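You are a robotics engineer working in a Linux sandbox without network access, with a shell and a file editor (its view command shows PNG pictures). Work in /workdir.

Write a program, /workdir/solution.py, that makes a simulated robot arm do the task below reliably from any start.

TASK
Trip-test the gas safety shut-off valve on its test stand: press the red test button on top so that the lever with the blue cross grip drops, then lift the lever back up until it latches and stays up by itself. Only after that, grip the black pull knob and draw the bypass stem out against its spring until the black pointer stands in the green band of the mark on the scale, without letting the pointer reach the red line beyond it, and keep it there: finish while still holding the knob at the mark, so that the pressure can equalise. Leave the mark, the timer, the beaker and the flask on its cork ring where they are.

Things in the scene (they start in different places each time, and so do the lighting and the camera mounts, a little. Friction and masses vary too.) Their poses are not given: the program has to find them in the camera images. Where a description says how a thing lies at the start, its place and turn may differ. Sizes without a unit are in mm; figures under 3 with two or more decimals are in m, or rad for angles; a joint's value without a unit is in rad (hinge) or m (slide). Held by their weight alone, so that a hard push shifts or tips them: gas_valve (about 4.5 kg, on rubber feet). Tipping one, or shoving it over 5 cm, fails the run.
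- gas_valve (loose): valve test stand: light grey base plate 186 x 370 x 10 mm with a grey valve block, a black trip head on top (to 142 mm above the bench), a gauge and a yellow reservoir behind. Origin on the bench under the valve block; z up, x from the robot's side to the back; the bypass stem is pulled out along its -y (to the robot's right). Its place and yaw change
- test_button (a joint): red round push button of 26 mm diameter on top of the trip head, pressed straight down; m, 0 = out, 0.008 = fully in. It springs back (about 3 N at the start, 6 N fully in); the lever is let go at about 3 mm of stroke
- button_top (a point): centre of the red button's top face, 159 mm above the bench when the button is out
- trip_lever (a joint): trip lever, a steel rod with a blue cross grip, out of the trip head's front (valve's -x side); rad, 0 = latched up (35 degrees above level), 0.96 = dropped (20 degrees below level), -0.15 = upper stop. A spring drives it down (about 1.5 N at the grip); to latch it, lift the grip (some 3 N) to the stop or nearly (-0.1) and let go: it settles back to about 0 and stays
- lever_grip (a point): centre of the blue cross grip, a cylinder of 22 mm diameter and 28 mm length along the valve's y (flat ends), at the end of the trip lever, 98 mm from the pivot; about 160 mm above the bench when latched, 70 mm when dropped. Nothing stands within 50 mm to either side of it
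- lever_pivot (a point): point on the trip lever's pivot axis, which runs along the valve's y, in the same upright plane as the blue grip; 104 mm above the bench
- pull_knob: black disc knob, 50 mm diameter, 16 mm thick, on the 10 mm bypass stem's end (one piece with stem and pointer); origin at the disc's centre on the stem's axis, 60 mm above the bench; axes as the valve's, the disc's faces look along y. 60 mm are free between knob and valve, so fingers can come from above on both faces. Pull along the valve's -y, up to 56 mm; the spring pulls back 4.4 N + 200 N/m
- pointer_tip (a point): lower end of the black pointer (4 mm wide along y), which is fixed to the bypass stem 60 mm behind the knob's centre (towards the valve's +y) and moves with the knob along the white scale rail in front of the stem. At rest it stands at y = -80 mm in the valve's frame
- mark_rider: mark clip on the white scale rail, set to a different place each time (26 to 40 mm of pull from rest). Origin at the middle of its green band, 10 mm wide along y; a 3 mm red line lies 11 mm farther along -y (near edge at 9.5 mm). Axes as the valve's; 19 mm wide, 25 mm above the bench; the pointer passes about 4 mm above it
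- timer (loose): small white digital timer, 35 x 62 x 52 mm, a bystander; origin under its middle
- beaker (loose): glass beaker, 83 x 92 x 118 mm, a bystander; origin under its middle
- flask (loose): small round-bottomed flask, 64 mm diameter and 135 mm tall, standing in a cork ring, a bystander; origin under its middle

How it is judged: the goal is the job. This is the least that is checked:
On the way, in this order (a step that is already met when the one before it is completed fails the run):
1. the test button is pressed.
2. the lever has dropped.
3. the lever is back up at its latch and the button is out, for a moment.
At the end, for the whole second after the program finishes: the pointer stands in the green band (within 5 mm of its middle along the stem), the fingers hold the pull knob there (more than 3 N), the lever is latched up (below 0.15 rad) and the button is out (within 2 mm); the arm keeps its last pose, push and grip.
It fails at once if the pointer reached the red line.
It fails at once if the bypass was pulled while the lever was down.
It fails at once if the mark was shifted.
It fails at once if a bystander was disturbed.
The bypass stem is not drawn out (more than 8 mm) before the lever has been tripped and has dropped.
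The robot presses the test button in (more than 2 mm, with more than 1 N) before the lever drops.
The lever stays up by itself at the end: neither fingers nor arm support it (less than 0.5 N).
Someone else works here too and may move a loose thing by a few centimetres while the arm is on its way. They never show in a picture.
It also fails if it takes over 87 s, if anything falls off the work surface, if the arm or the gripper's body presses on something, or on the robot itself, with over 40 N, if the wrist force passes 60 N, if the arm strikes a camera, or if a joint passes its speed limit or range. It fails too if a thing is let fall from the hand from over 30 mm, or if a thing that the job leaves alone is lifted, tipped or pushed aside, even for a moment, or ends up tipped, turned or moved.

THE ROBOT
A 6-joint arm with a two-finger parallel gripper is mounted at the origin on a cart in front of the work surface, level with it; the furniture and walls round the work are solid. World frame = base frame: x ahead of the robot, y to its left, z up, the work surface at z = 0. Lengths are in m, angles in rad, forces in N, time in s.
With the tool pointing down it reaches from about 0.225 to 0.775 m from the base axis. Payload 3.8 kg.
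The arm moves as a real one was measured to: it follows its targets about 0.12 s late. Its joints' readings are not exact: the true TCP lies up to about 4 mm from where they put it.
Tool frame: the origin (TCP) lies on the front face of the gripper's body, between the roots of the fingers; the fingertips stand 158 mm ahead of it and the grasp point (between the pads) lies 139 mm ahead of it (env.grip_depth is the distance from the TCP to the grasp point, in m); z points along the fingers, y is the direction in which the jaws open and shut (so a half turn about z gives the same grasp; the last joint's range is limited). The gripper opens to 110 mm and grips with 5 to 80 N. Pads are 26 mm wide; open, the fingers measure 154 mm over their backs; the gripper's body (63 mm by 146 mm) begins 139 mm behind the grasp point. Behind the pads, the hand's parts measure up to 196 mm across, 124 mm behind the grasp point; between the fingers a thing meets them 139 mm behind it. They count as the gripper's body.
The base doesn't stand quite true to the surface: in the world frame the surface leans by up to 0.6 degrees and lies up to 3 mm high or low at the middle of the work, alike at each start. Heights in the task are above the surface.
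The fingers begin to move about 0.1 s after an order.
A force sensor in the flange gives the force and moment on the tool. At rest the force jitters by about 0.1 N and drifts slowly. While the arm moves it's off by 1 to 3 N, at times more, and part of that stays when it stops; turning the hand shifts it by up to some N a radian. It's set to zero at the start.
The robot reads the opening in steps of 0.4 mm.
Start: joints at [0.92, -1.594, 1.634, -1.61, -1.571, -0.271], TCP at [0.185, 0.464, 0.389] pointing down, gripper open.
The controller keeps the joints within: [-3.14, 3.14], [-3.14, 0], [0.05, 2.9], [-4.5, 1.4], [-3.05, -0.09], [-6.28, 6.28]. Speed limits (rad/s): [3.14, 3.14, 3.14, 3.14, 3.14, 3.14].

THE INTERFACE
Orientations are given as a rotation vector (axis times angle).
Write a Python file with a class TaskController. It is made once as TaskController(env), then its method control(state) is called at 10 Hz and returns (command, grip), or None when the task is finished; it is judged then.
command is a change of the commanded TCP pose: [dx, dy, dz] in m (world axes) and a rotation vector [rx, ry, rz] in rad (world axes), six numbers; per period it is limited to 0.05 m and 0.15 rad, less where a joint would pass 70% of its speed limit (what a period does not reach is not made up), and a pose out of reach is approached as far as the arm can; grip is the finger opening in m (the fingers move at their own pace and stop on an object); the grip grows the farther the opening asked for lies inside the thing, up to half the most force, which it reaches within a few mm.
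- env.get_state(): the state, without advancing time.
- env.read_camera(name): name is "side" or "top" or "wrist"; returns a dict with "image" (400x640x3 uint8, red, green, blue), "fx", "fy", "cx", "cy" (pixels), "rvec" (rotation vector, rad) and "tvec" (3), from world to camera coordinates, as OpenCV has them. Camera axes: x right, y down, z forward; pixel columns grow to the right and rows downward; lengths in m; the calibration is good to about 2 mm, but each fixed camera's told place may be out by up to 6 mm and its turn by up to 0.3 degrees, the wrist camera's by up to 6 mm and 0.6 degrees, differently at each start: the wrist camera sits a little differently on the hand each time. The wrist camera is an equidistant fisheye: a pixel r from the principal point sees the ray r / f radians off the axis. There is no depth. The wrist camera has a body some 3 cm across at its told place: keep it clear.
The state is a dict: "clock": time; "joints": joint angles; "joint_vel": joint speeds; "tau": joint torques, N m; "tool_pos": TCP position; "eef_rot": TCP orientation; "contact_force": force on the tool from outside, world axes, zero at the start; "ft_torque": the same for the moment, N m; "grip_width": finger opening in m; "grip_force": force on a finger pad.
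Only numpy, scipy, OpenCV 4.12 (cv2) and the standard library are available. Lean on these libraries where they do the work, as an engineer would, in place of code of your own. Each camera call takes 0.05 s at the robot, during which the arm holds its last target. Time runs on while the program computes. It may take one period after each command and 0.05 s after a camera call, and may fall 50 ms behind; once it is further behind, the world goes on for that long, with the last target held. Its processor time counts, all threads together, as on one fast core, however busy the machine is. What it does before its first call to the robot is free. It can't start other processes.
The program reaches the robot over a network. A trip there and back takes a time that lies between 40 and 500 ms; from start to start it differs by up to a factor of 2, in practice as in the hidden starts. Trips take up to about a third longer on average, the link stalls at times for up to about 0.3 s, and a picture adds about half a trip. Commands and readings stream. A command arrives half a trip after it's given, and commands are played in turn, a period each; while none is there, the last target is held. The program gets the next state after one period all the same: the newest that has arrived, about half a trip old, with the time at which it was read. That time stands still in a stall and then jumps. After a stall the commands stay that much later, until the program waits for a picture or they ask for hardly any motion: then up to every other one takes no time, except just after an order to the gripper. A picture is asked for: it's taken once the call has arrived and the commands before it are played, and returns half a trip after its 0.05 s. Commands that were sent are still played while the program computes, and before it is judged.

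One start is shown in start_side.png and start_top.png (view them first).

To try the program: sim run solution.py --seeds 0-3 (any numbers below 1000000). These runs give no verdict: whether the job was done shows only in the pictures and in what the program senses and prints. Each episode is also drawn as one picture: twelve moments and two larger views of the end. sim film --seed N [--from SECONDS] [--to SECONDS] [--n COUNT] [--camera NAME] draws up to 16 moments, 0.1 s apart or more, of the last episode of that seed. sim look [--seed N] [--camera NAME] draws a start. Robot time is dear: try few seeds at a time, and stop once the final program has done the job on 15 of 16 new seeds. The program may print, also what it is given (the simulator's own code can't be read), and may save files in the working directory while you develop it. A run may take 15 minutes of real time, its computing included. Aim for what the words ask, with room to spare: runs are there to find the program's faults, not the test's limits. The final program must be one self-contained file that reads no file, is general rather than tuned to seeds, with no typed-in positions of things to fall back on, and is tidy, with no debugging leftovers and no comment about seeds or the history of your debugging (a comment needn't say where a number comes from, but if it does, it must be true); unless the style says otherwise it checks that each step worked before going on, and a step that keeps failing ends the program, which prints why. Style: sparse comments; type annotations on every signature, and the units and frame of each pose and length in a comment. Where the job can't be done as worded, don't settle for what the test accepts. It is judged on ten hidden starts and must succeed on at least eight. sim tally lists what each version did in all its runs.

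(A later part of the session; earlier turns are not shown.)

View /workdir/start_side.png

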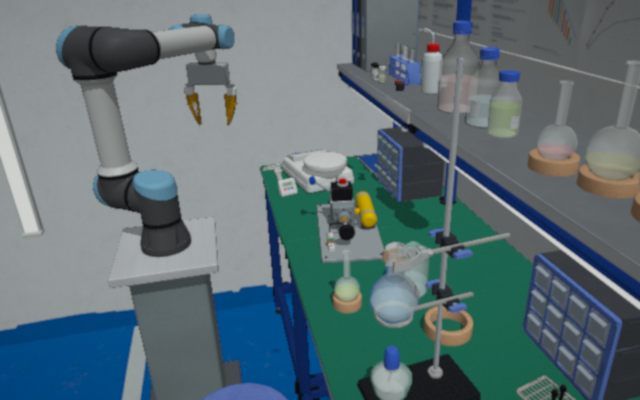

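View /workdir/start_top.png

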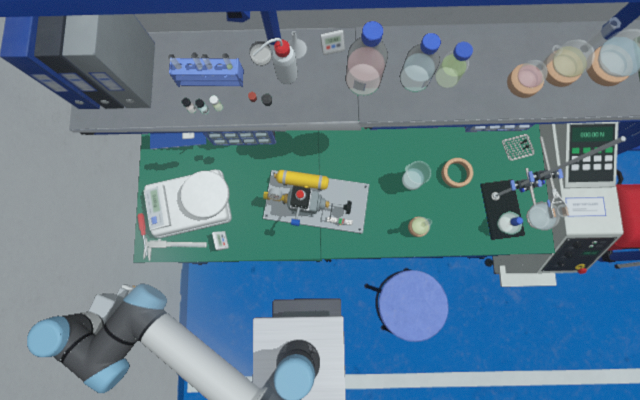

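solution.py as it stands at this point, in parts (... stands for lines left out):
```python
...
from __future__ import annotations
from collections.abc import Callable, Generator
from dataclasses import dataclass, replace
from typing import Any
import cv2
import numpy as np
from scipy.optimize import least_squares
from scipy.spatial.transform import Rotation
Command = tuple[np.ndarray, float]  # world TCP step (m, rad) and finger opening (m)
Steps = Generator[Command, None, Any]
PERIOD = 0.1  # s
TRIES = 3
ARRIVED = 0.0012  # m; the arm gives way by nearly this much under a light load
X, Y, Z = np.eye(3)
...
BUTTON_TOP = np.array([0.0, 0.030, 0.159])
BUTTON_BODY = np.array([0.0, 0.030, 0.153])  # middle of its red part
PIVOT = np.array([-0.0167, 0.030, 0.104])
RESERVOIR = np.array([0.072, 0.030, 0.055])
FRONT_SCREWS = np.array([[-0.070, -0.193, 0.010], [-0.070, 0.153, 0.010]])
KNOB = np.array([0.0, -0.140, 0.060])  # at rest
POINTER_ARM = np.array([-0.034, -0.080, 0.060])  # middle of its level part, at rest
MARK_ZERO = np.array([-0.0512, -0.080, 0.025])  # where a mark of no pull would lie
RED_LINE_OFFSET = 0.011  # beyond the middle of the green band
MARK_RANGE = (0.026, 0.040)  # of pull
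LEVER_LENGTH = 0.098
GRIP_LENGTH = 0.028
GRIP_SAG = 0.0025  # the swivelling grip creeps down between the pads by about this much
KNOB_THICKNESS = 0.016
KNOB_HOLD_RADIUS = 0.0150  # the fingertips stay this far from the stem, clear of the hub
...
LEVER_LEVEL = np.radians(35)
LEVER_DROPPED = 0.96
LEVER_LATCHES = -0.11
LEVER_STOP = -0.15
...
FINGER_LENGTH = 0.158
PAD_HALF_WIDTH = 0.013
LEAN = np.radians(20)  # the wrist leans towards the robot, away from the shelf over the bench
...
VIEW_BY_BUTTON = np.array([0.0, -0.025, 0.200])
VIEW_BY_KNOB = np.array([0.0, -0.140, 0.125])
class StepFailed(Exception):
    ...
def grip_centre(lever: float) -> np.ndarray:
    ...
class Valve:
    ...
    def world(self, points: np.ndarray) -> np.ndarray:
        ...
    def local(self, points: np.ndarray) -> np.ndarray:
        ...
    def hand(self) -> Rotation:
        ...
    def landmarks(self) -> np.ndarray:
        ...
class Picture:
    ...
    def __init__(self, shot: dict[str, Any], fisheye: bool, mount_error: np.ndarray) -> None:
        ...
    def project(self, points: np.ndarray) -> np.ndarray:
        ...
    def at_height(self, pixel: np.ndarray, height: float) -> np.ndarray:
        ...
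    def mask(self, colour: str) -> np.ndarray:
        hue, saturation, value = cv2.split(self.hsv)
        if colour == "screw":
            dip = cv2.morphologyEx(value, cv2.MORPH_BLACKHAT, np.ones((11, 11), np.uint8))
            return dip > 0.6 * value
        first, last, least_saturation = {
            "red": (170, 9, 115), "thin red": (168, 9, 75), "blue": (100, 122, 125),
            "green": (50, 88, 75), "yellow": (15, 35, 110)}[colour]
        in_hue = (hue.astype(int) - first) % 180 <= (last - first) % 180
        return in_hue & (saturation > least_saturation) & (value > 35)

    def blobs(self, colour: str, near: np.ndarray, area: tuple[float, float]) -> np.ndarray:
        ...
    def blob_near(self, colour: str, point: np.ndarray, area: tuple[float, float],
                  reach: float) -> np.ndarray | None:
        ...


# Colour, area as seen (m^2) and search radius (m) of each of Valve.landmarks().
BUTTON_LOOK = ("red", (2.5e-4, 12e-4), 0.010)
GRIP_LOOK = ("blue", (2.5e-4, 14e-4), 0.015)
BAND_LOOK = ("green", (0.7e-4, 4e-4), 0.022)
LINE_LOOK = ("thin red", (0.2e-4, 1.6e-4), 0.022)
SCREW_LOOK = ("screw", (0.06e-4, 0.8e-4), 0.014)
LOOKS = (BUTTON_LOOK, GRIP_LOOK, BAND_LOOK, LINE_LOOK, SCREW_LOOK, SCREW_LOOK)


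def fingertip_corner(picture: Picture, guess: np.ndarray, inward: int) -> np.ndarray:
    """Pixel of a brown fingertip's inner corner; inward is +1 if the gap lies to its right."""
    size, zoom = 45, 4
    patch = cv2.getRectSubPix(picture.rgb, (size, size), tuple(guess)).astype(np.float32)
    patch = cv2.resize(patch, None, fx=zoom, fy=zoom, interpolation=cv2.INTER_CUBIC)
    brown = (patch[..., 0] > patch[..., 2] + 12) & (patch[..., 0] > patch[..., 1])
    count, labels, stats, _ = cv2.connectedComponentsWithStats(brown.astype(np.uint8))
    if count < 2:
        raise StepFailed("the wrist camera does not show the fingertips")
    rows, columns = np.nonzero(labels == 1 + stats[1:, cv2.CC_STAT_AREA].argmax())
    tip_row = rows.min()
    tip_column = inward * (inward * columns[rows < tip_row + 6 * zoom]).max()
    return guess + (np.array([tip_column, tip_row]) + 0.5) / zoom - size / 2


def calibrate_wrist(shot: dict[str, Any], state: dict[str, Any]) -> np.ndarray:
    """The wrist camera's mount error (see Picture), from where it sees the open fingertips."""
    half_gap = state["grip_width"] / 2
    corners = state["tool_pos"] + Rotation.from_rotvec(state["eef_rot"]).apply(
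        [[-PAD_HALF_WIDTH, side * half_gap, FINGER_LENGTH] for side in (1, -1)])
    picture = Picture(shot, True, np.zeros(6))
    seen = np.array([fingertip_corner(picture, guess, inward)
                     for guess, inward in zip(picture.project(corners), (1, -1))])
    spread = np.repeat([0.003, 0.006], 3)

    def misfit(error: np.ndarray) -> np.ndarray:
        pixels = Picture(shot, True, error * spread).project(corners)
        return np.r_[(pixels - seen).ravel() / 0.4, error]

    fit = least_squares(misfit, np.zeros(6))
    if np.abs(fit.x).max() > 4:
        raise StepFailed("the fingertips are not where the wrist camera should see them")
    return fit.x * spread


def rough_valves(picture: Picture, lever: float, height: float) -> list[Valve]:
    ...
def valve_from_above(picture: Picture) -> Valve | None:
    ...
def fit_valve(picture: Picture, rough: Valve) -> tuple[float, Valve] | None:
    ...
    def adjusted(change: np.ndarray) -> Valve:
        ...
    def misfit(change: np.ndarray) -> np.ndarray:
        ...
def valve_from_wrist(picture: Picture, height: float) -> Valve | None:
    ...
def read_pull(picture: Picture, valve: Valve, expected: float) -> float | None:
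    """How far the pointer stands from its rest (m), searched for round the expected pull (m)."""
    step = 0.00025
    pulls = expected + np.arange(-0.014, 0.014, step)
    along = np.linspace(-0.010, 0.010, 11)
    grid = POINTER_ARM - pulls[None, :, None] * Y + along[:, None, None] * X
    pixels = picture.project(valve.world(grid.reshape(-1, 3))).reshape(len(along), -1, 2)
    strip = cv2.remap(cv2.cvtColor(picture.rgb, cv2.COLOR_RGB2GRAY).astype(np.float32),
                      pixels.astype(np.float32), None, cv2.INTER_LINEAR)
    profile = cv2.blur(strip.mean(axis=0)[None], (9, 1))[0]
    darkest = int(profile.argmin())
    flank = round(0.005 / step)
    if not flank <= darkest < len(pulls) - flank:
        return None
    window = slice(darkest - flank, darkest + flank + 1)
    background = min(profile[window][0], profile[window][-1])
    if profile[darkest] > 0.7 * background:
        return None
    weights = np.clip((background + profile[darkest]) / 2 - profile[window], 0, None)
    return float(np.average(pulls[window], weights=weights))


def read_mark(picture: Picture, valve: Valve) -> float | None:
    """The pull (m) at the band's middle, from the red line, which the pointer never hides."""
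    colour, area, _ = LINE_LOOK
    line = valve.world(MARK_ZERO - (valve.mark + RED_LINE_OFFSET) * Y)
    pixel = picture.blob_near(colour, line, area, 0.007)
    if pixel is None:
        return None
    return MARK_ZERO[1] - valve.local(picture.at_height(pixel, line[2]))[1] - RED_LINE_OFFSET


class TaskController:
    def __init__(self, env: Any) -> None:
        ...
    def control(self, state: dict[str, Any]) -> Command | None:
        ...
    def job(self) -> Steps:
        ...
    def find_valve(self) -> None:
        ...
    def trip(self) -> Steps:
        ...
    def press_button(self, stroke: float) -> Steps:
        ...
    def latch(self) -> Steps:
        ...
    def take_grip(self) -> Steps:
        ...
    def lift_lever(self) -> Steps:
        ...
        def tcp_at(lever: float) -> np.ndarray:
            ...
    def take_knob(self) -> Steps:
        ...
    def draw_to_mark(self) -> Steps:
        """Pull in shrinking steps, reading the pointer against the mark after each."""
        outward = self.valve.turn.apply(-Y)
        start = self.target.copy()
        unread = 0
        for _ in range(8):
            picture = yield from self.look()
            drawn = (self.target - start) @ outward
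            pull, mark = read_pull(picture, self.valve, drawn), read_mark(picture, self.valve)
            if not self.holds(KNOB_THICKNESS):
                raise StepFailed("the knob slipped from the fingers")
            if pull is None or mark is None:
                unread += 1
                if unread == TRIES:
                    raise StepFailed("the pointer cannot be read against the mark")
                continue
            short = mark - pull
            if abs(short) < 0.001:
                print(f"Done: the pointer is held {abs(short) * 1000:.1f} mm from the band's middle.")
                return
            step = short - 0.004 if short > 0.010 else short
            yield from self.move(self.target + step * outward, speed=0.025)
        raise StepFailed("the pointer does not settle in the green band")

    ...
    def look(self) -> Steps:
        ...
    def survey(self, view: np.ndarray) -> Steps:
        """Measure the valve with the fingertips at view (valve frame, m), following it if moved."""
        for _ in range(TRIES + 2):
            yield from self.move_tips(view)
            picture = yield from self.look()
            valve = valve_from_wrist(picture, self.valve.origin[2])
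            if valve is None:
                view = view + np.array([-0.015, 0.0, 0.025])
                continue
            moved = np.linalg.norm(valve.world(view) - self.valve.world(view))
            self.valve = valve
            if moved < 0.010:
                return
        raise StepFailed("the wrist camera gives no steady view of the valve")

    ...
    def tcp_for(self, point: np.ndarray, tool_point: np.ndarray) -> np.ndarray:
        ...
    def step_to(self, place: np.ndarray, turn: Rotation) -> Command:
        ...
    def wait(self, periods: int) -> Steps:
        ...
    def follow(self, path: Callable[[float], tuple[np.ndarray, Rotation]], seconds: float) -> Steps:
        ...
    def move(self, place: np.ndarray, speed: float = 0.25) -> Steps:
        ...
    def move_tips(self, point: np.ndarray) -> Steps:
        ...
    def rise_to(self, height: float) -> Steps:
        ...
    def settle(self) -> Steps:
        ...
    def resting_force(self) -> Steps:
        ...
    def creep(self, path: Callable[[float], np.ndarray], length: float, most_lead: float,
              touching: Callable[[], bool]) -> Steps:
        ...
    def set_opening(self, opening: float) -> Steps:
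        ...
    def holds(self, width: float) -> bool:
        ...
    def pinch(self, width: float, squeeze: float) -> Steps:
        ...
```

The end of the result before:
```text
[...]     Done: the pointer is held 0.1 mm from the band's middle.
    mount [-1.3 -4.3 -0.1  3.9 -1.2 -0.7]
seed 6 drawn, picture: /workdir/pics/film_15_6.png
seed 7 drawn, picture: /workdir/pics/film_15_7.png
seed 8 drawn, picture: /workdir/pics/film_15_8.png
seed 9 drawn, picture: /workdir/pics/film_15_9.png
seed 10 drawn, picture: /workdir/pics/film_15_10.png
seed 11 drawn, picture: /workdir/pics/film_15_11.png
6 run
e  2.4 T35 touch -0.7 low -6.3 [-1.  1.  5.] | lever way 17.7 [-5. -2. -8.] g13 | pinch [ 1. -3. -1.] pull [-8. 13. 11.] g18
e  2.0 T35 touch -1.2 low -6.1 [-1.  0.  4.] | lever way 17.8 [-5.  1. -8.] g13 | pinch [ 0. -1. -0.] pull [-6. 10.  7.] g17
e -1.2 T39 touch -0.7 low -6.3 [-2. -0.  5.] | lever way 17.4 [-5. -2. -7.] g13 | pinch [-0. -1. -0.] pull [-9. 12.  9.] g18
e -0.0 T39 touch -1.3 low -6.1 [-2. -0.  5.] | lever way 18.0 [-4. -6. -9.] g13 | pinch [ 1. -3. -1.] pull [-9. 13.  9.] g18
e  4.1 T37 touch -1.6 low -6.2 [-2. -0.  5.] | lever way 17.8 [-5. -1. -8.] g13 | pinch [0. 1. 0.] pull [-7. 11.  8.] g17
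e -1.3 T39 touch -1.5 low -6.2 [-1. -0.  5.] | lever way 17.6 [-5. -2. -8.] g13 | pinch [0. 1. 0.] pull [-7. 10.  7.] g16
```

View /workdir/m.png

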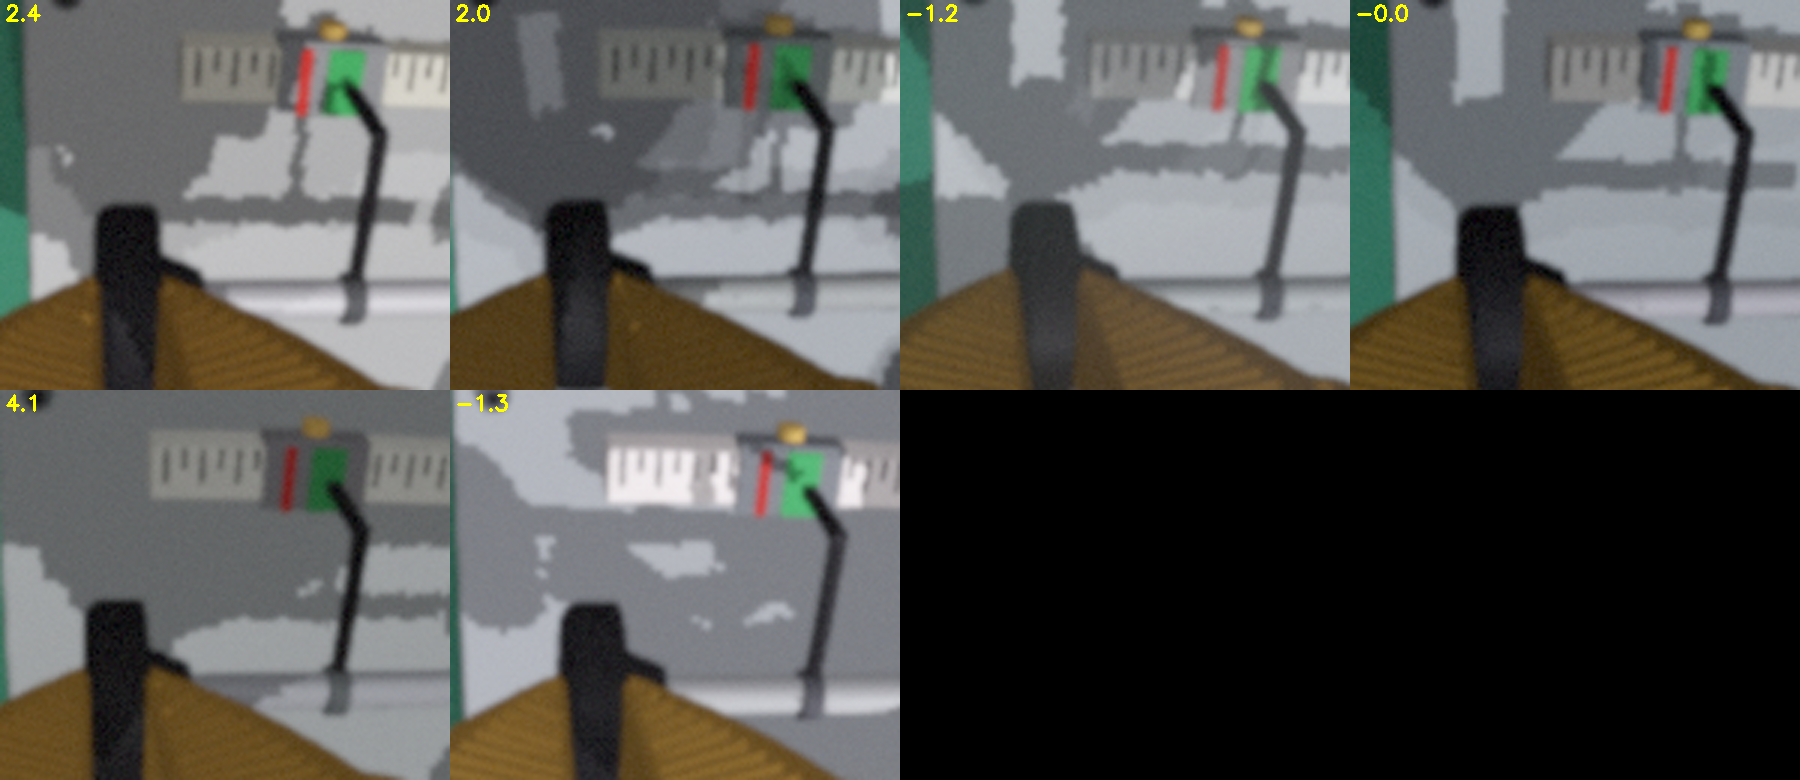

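```bash
cd /workdir; cat > marg.py <<'E'
from solution import *
import pickle,glob,sys
np.set_printoptions(suppress=True,linewidth=200)
st_={i:[] for i in range(6)}; rat=[]
for f in sorted(glob.glob('data/r_*')):
    shots,log,e=pickle.load(open(f,'rb'))
    for n,c,st,v,w in shots[2:]:
        p=Picture(c,True,e); v=Valve(*v)
        tips=v.local(st['tool_pos']+Rotation.from_rotvec(st['eef_rot']).apply([0,0,.158]))
        if tips[2]>.115: v=valve_from_wrist(p,v.origin[2]); use=range(6)
        else: use=[3] if tips[1]<0 else []
        if v is None: print('none',f); continue
        for i in use:
            pt=v.landmarks()[i]; q=p.blob_near(LOOKS[i][0],pt,*LOOKS[i][1:])
            if q is None: print('miss',i,f); continue
            n_,lb,s,ce=cv2.connectedComponentsWithStats(p.mask(LOOKS[i][0]).astype(np.uint8)); j=np.argmin(np.linalg.norm(ce-q,axis=1))
            h=p.hsv[lb==j].astype(int); h[:,0]=(h[:,0]+20)%180-20
            st_[i].append(np.r_[np.median(h,0),s[j,4]*(np.linalg.norm(pt-p.place)/309.7)**2*1e4])
        if tips[1]<-.1:
            k=read_pull(p,v,-.14-tips[1]); g=cv2.cvtColor(p.rgb,cv2.COLOR_RGB2GRAY)
            a=[np.mean([cv2.getRectSubPix(g,(1,1),tuple(u)) for u in p.project(v.world(POINTER_ARM-(k+d)*Y+np.linspace(-.01,.01,9)[:,None]*X))]) for d in(-.005,0,.005)]
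            rat.append(a[1]/min(a[0],a[2]))
for i in st_: a=np.array(st_[i]); print(LOOKS[i],a.min(0).round(2),a.max(0).round(2))
print(np.sort(rat).round(2)[-10:])
E
python3 marg.py
for s in $(seq 100 129); do sim look --seed $s --camera top; done | awk '{print $2}' > tops.txt
for s in $(seq 100 119); do sim look --seed $s --camera wrist; done | awk '{print $2}' > wr.txt
python3 - <<'E'
from solution import *
import pickle,glob
np.set_printoptions(suppress=True)
q=pickle.load(open(sorted(glob.glob('data/p_*'))[0],'rb')); T=[]
for f in open('tops.txt').read().split():
    im=cv2.imread(f); p=Picture(dict(q['top'],image=im[...,::-1].copy()),False,np.zeros(6)); v=valve_from_above(p)
    print(v and ((v.origin*1e3).round(),np.degrees(v.turn.as_rotvec()[2]).round(),len(rough_valves(p,0,0)),p.mask('yellow')[tuple(slice(int(a)-5,int(a)+6) for a in p.project(v.world(RESERVOIR))[0][::-1])].mean().round(2)))
    if v:
        for u in p.project(v.landmarks()): cv2.circle(im,tuple(u.round().astype(int)),1,(255,0,255),-1)
    T.append(im[110:270,170:470])
cv2.imwrite('m.png',np.vstack([np.hstack(T[i:i+6]) for i in range(0,30,6)]))
for f in open('wr.txt').read().split():
    im=cv2.imread(f); print((calibrate_wrist(dict(q['wrist'],image=im[...,::-1].copy()),q['st'])*1e3).round(1))
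E
```

View /workdir/m.png

```text
('red', (0.00025, 0.0012), 0.01) [  0.   166.   122.     5.21] [  2.   202.   209.     6.02]
('blue', (0.00025, 0.0014), 0.015) [108.   150.   111.     5.67] [110.   201.   199.     7.19]
('green', (7e-05, 0.0004), 0.022) [ 67.   115.    78.     1.55] [ 70.   153.   193.     2.06]
('thin red', (2e-05, 0.00016), 0.022) [-2.   94.   89.    0.43] [  1.   151.   198.     0.78]
('screw', (6e-06, 8e-05), 0.014) [94.    8.   44.    0.29] [120.    35.   108.     0.47]
('screw', (6e-06, 8e-05), 0.014) [97.    8.   53.    0.24] [120.    31.   103.     0.45]
[0.44 0.44 0.45 0.45 0.48 0.48 0.5  0.5  0.51 0.54]
(array([572., -14.,   0.]), np.float64(-13.0), 1, np.float64(0.98))
(array([568., -19.,   0.]), np.float64(2.0), 1, np.float64(1.0))
(array([ 584., -111.,    0.]), np.float64(-4.0), 1, np.float64(1.0))
(array([538.,   9.,   0.]), np.float64(11.0), 1, np.float64(0.97))
(array([611., -58.,   0.]), np.float64(-10.0), 1, np.float64(1.0))
(array([606., -28.,   0.]), np.float64(2.0), 1, np.float64(1.0))
(array([ 581., -136.,    0.]), np.float64(-0.0), 1, np.float64(1.0))
(array([527.,   9.,   0.]), np.float64(8.0), 1, np.float64(1.0))
(array([589., -94.,   0.]), np.float64(-5.0), 1, np.float64(1.0))
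(array([563.,  17.,   0.]), np.float64(-4.0), 1, np.float64(1.0))
(array([ 524., -102.,    0.]), np.float64(-2.0), 1, np.float64(1.0))
(array([ 555., -121.,    0.]), np.float64(6.0), 1, np.float64(1.0))
(array([527.,  39.,   0.]), np.float64(-13.0), 1, np.float64(1.0))
(array([ 576., -114.,    0.]), np.float64(2.0), 1, np.float64(1.0))
(array([ 578., -137.,    0.]), np.float64(6.0), 1, np.float64(1.0))
(array([588., -74.,   0.]), np.float64(9.0), 1, np.float64(1.0))
(array([536.,  29.,   0.]), np.float64(12.0), 1, np.float64(1.0))
(array([ 587., -165.,    0.]), np.float64(-5.0), 1, np.float64(1.0))
(array([626.,   6.,   0.]), np.float64(-8.0), 1, np.float64(1.0))
(array([534.,  75.,   0.]), np.float64(-8.0), 1, np.float64(0.98))
(array([ 587., -105.,    0.]), np.float64(5.0), 1, np.float64(1.0))
(array([540.,  -9.,   0.]), np.float64(3.0), 1, np.float64(0.95))
(array([568.,  70.,   0.]), np.float64(-7.0), 1, np.float64(1.0))
(array([604., -34.,   0.]), np.float64(-9.0), 1, np.float64(1.0))
(array([553., -29.,   0.]), np.float64(8.0), 1, np.float64(0.98))
(array([599., -60.,   0.]), np.float64(-10.0), 1, np.float64(1.0))
(array([541.,   2.,   0.]), np.float64(15.0), 1, np.float64(1.0))
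(array([563., -31.,   0.]), np.float64(12.0), 1, np.float64(1.0))
(array([573., -22.,   0.]), np.float64(-1.0), 1, np.float64(1.0))
(array([ 548., -109.,    0.]), np.float64(10.0), 1, np.float64(1.0))
[ 1.1 -4.2  5.1  4.   0.6 -1.7]
[ 0.5 -3.9  4.5  3.7  0.4  7.8]
[ 1.3  1.9 -1.6 -1.8  1.5  6.4]
[-1.3 -3.8  5.   3.6 -1.8 -1.9]
[ 2.  -3.7  4.7  3.5  1.7  3.2]
[-3.1 -0.5  5.1  0.6 -3.3  6.9]
Traceback (most recent call last):
  File "<stdin>", line 13, in <module>
  File "/workdir/solution.py", line 188, in calibrate_wrist
    raise StepFailed("the fingertips are not where the wrist camera should see them")
solution.StepFailed: the fingertips are not where the wrist camera should see them
```

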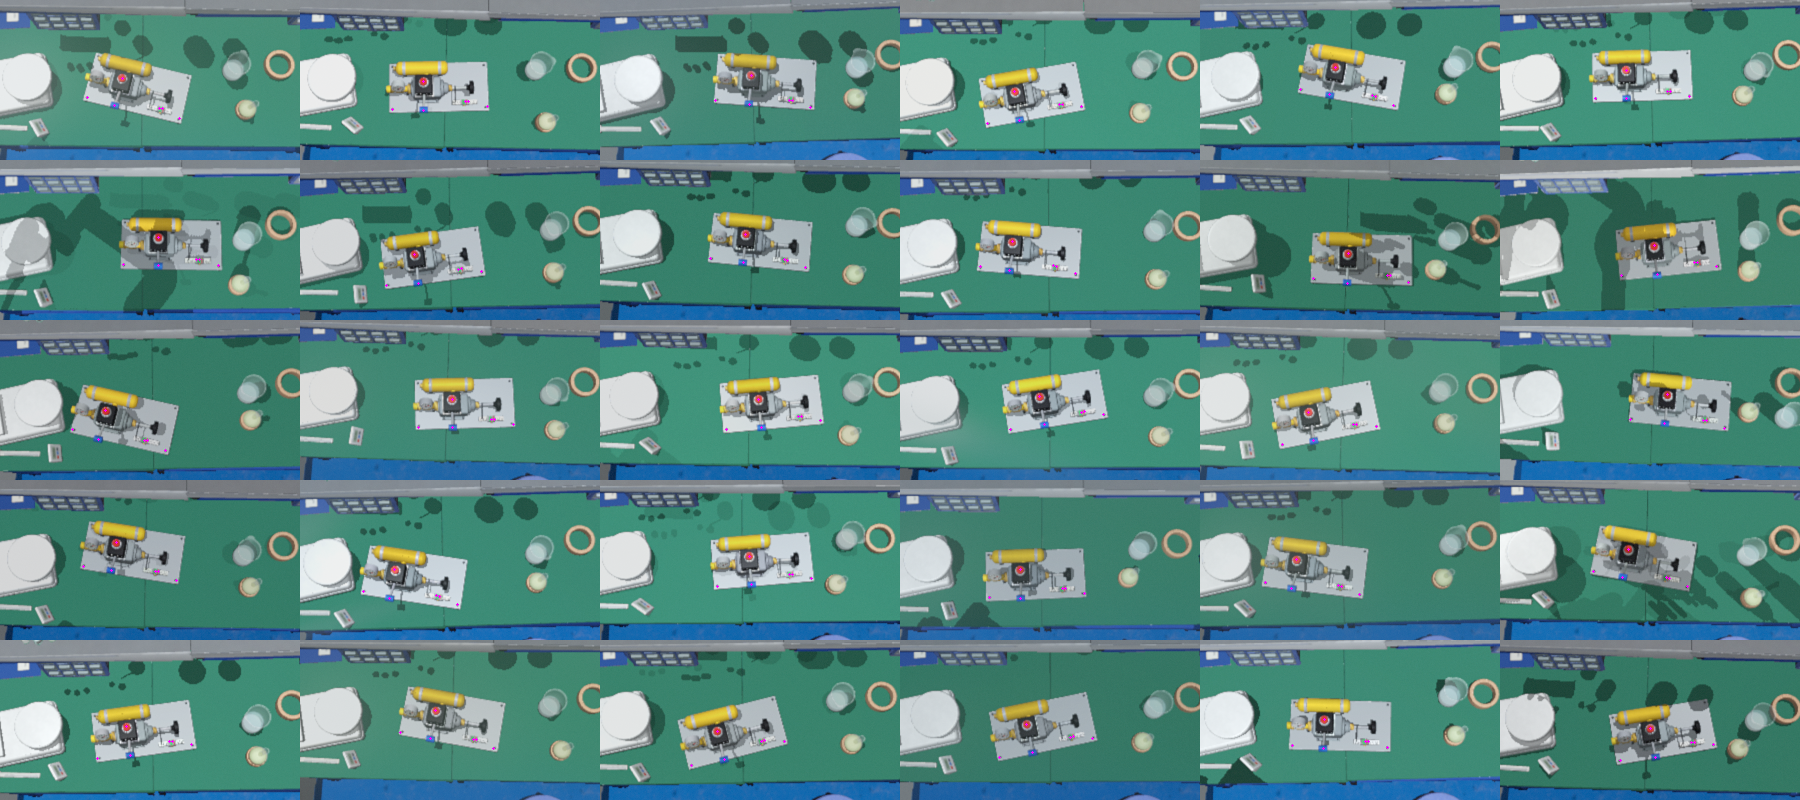

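```bash
cd /workdir; cat > fing.py <<'E'
from solution import *
import pickle,glob
np.set_printoptions(suppress=True)
q=pickle.load(open(sorted(glob.glob('data/p_*'))[0],'rb')); T=[]
for f in open('wr.txt').read().split():
    im=cv2.imread(f); sh=dict(q['wrist'],image=im[...,::-1].copy())
    try: print((calibrate_wrist(sh,q['st'])*1e3).round(1))
    except StepFailed as e: print(f,e)
    p=Picture(sh,True,np.zeros(6)); st=q['st']
    cs=st['tool_pos']+Rotation.from_rotvec(st['eef_rot']).apply([[-.013,s*.0553,.158] for s in (1,-1)])
    t=[]
    for g,i in zip(p.project(cs),(1,-1)):
        c=fingertip_corner(p,g,i); a=cv2.resize(cv2.getRectSubPix(im,(45,45),tuple(g)),None,fx=5,fy=5,interpolation=cv2.INTER_CUBIC)
        cv2.circle(a,tuple(((c-g+22.5)*5).astype(int)),2,(0,0,255),-1); t.append(a)
    T.append(np.hstack(t))
cv2.imwrite('m.png',np.vstack([np.hstack(T[i:i+4]) for i in range(0,len(T),4)]))
E
python3 fing.py
```

View /workdir/m.png

```text
[ 1.1 -4.2  5.1  4.   0.6 -1.7]
[ 0.5 -3.9  4.5  3.7  0.4  7.8]
[ 1.3  1.9 -1.6 -1.8  1.5  6.4]
[-1.3 -3.8  5.   3.6 -1.8 -1.9]
[ 2.  -3.7  4.7  3.5  1.7  3.2]
[-3.1 -0.5  5.1  0.6 -3.3  6.9]
/workdir/pics/look_43.png the fingertips are not where the wrist camera should see them
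[ 0.1 -0.4  1.1  0.4  0.1  4.8]
[ 1.6 -3.8  1.1  3.5  1.5  0.8]
[-3.8 -0.2  4.5  0.3 -4.3 -5. ]
[ 0.8 -3.7  5.1  3.5  0.5  3.1]
[ 0.4 -2.5  3.   2.4  0.5  9.2]
[-1.7 -0.5  3.5  0.5 -1.8  4.6]
[ 0.2  2.9  5.4 -2.4 -0.4 -2. ]
[ 1.  -1.7  1.1  1.6  1.1  5.8]
[ 1.5  2.5 -0.9 -2.3  1.5 -0.8]
[ 3.4  3.5  4.1 -3.1  2.9 -3. ]
[ 0.4  1.9 -0.8 -1.7  0.4 -0.9]
[ 2.4 -0.8  1.7  0.7  2.1 -4.8]
[-0.3 -7.   3.9  6.5 -0.9 -3.5]
```

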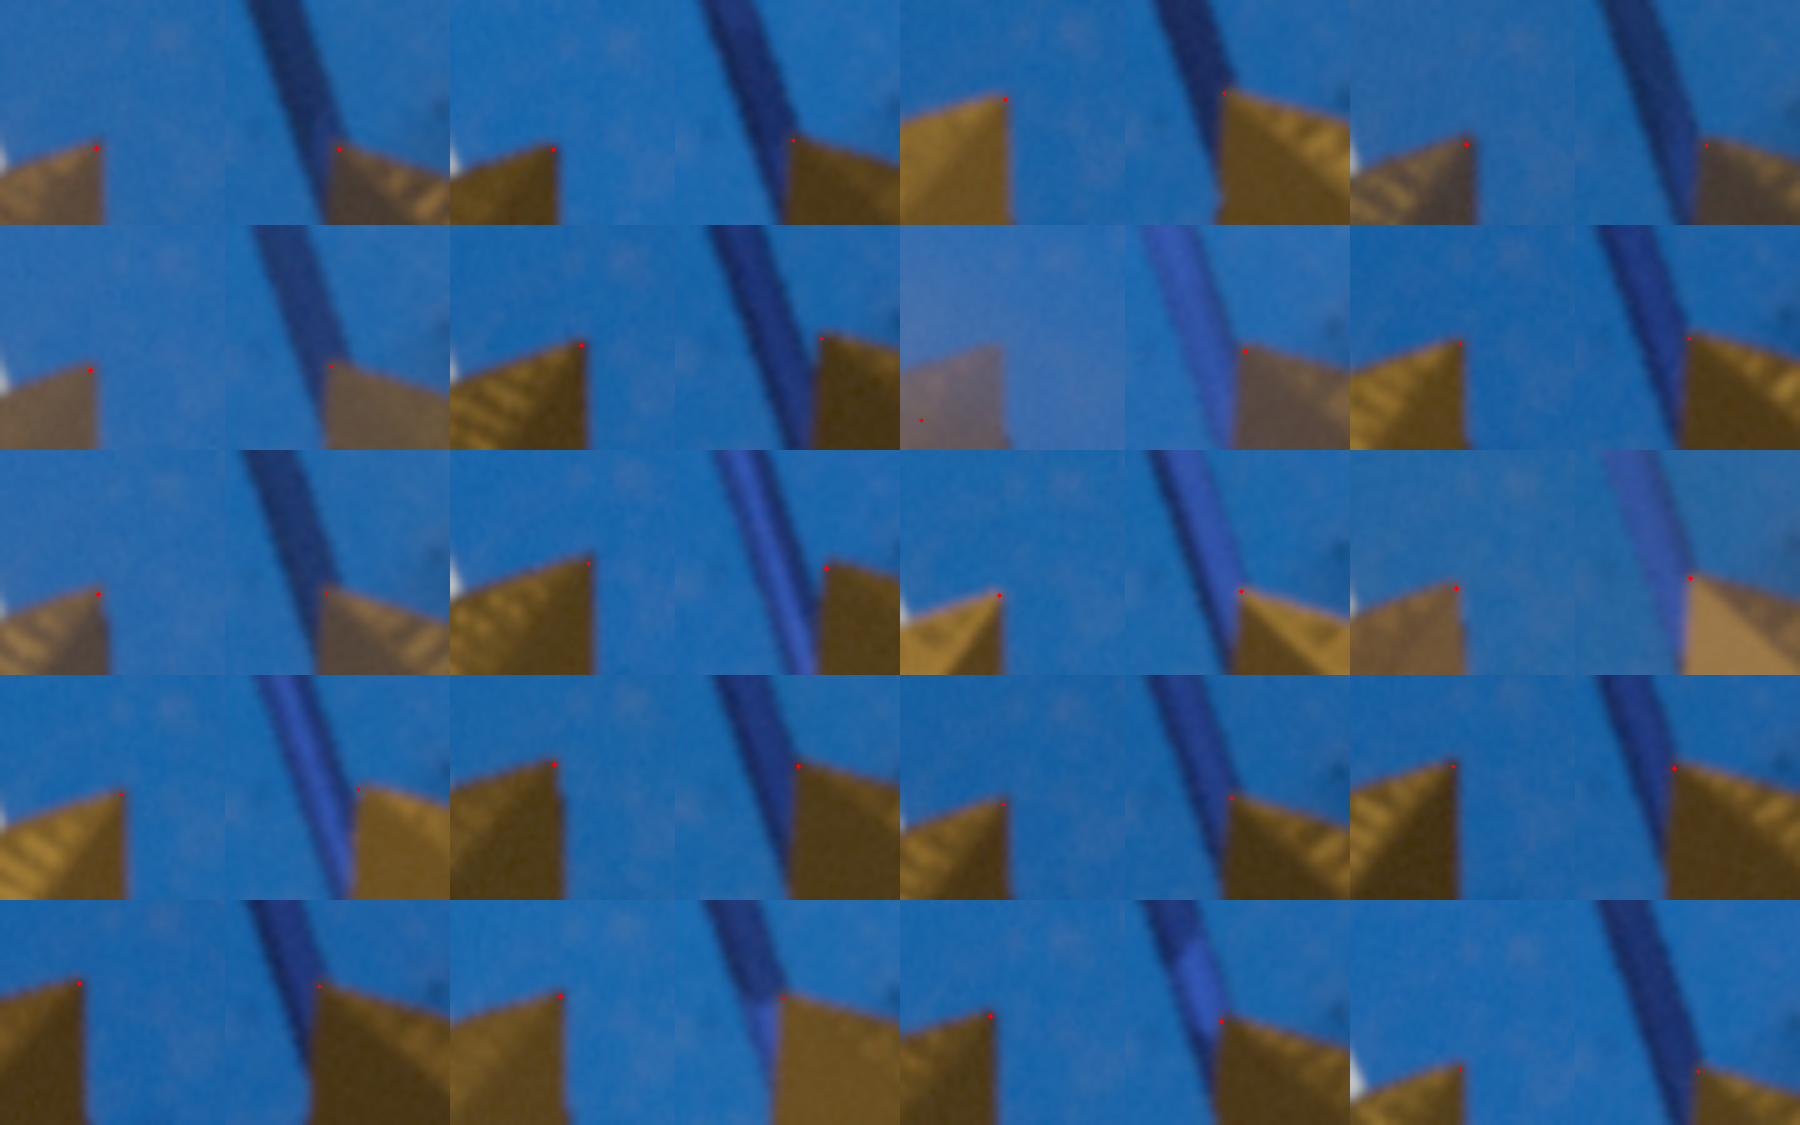

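```bash
cd /workdir; python3 -c "
import cv2,numpy as np
f=open('wr.txt').read().split(); I=[cv2.imread(f[i]) for i in (6,0,3,4,11,8)]
cv2.imwrite('m.png',np.vstack([np.hstack(I[i:i+3]) for i in (0,3)]))"
```

View /workdir/m.png

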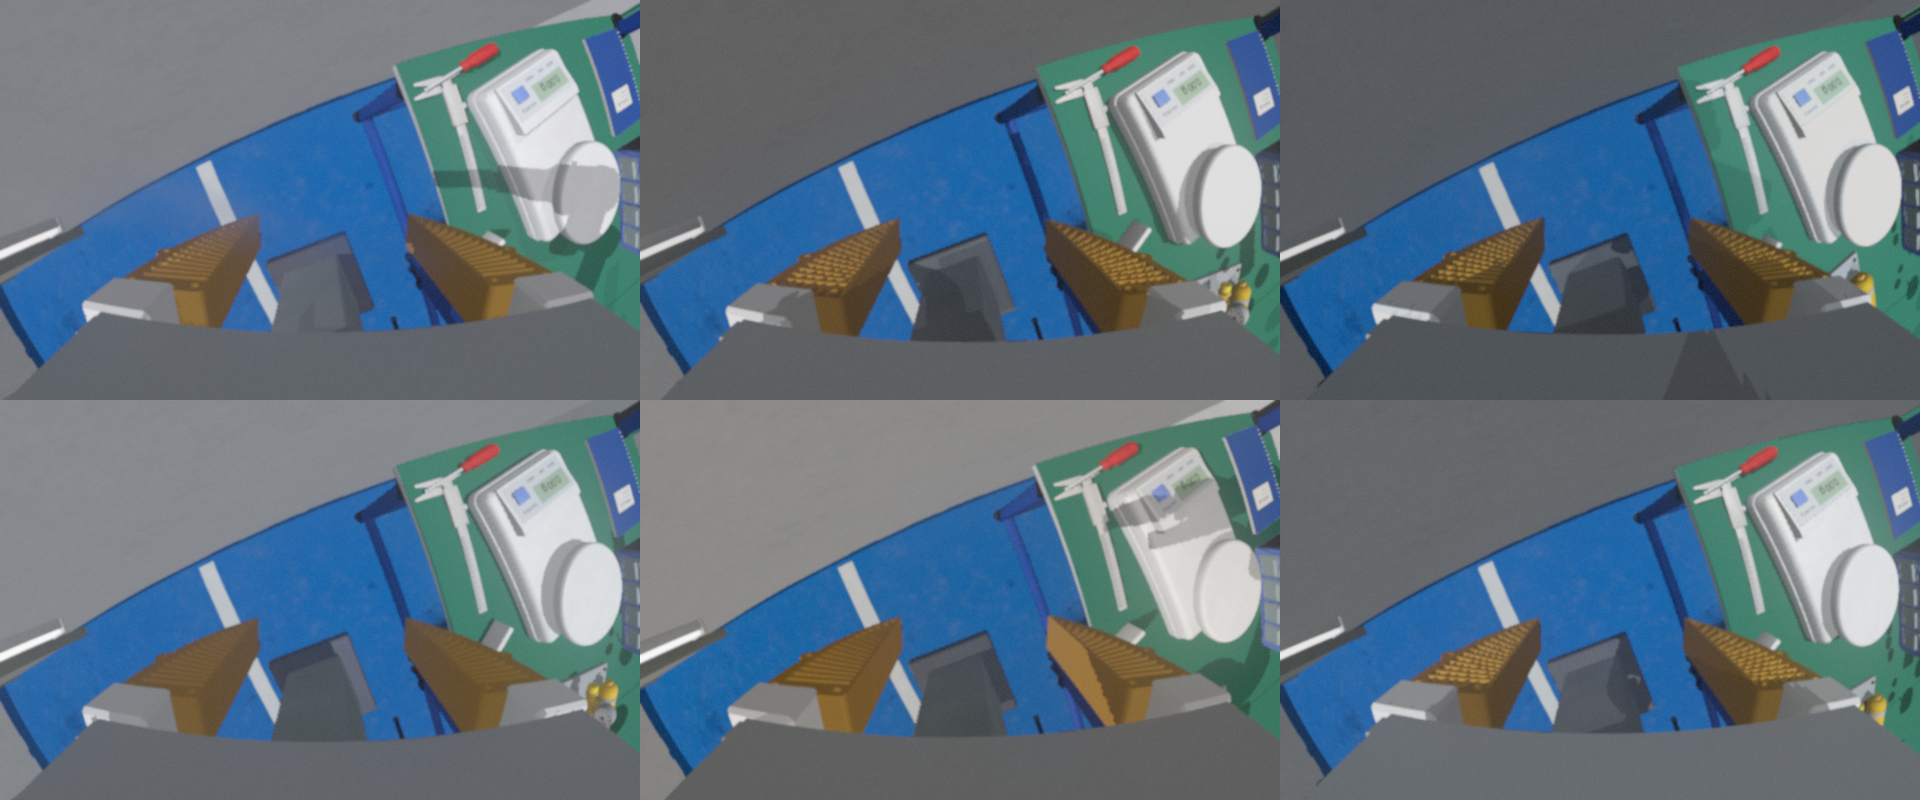

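```bash
cd /workdir; python3 - <<'E'
s=open('solution.py').read()
def rep(a,b):
    global s
    assert s.count(a)==1,a
    s=s.replace(a,b)
a=s.index("    brown = (patch"); b=s.index("def calibrate_wrist")
s=s[:a]+'''    warmth = (patch[..., 0] - patch[..., 2]) / (patch[..., 0] + patch[..., 2] + 1)
    floor, finger = np.percentile(warmth, [30, 96])
    brown = warmth > floor + 0.62 * (finger - floor)
    count, labels, stats, _ = cv2.connectedComponentsWithStats(brown.astype(np.uint8))
    if count < 2:
        raise StepFailed("the wrist camera does not show the fingertips")
    rows, columns = np.nonzero(labels == 1 + stats[1:, cv2.CC_STAT_AREA].argmax())
    apex = (inward * columns - rows).argmax()
    at_tip = np.hypot(rows - rows[apex], columns - columns[apex]) < 5 * zoom
    corner = np.array([inward * (inward * columns[at_tip]).max(), rows[at_tip].min()])
    return guess + (corner + 0.5) / zoom - size / 2


'''+s[b:]
rep('''"red": (170, 9, 115), "thin red": (168, 9, 75), "blue": (100, 122, 125),
            "green": (50, 88, 75), "yellow": (15, 35, 110)}''','''"red": (168, 9, 65), "thin red": (165, 9, 42), "blue": (100, 122, 70),
            "green": (50, 88, 42), "yellow": (15, 35, 70)}''')
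rep("dip > 0.6 * value","dip > 0.3 * value")
rep("0.7 * background","0.85 * background")
rep("(0.06e-4, 0.8e-4)","(0.06e-4, 1.2e-4)")
rep("view = view + np.array([-0.015, 0.0, 0.025])","view = view + 0.035 * Z")
rep("line, area, 0.007)","line, area, 0.005)")
rep("if pull is None or mark is None:","if pull is None or mark is None or abs(pull - drawn) > 0.005:")
open('solution.py','w').write(s)
E
python3 fing.py | head -20
cat > haze.py <<'E'
from solution import *
import pickle,glob,sys
np.set_printoptions(suppress=True,linewidth=200)
rng=np.random.default_rng(0)
for al in (0,.3,.45):
  bad=0;N=0;E=[];G=[]
  for f in sorted(glob.glob('data/r_*'))[5:]:
    shots,log,e=pickle.load(open(f,'rb'))
    hz=lambda c:dict(c,image=np.clip(c['image']*(1-al)+al*np.array([165,155,172])+rng.normal(0,2*(al>0),c['image'].shape),0,255).astype(np.uint8))
    e2=calibrate_wrist(hz(shots[0][1]),log[0][0]); G.append(np.abs(e2-e)*1e3)
    if valve_from_above(Picture(hz(shots[1][1]),False,np.zeros(6))) is None: print('top fail')
    for k,(n,c,st,v,w) in enumerate(shots[2:]):
        p=Picture(hz(c),True,e); v=Valve(*v); N+=1
        tips=v.local(st['tool_pos']+Rotation.from_rotvec(st['eef_rot']).apply([0,0,.158]))
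        if tips[2]>.115:
            ref=Valve(*shots[k+3][3]); v=valve_from_wrist(p,v.origin[2])
            if v is None: bad+=1; print(al,f,k,'fit'); continue
            E.append(np.abs(np.r_[(v.origin-ref.origin)*1e3,np.degrees((v.turn*ref.turn.inv()).as_rotvec()),v.lever-ref.lever]))
        elif tips[1]>0:
            if p.blob_near('blue',v.world(grip_centre(.96)),GRIP_LOOK[1],.007) is None: print(al,f,k,'grip')
        else:
            a,b=read_pull(p,v,-.14-tips[1]),read_mark(p,v)
            if a is None or b is None or abs(a+.14+tips[1])>.002 or abs(b-v.mark)>.002: print(al,f,k,a,b)
  print(al,N,np.max(E,0).round(2),np.max(G,0).round(1))
E
python3 haze.py
```

View /workdir/m.png

```text
[ 1.2 -3.9  2.6  3.7  1.   0.7]
[ 0.5 -3.8  4.5  3.6  0.5  9. ]
[ 1.3  2.  -2.  -1.9  1.6  7.6]
[-1.2 -3.3  1.7  3.1 -1.4 -1.8]
[ 1.9 -3.4  2.1  3.1  1.8  3.3]
[-3.1 -0.5  5.1  0.6 -3.3  6.9]
[ 0.8 -1.1  4.4  1.1  0.4  1.1]
[ 0.1 -0.4  1.1  0.4  0.1  4.8]
[ 1.7 -3.4 -0.4  3.1  1.8  2.1]
[-3.9 -0.   4.5  0.2 -4.5 -5. ]
[ 0.8 -3.7  5.1  3.5  0.5  3.1]
[ 0.4 -2.3  2.3  2.2  0.5  8.1]
[-1.7 -0.5  3.5  0.5 -1.8  4.6]
[ 0.3  2.9  5.8 -2.4 -0.4 -2. ]
[ 0.9 -1.7  0.7  1.6  1.   5.8]
[ 1.4  2.5 -1.3 -2.3  1.4 -0.8]
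[ 3.4  3.5  4.1 -3.1  2.9 -3. ]
[ 0.4  1.9 -0.8 -1.7  0.4 -0.9]
[ 2.4 -0.7  2.   0.7  2.  -4.8]
[-0.3 -6.8  3.5  6.4 -0.8 -3.4]
0 49 [0.42 0.2  0.65 0.08 0.09 0.11 0.01] [0.1 0.3 2.5 0.4 0.4 2.5]
0.3 49 [0.21 0.35 0.78 0.08 0.09 0.09 0.01] [0.2 0.4 2.9 0.5 0.5 2.4]
0.45 49 [0.45 2.03 3.36 0.29 0.46 0.25 0.03] [0.2 0.4 3.3 0.5 0.6 2.4]
```

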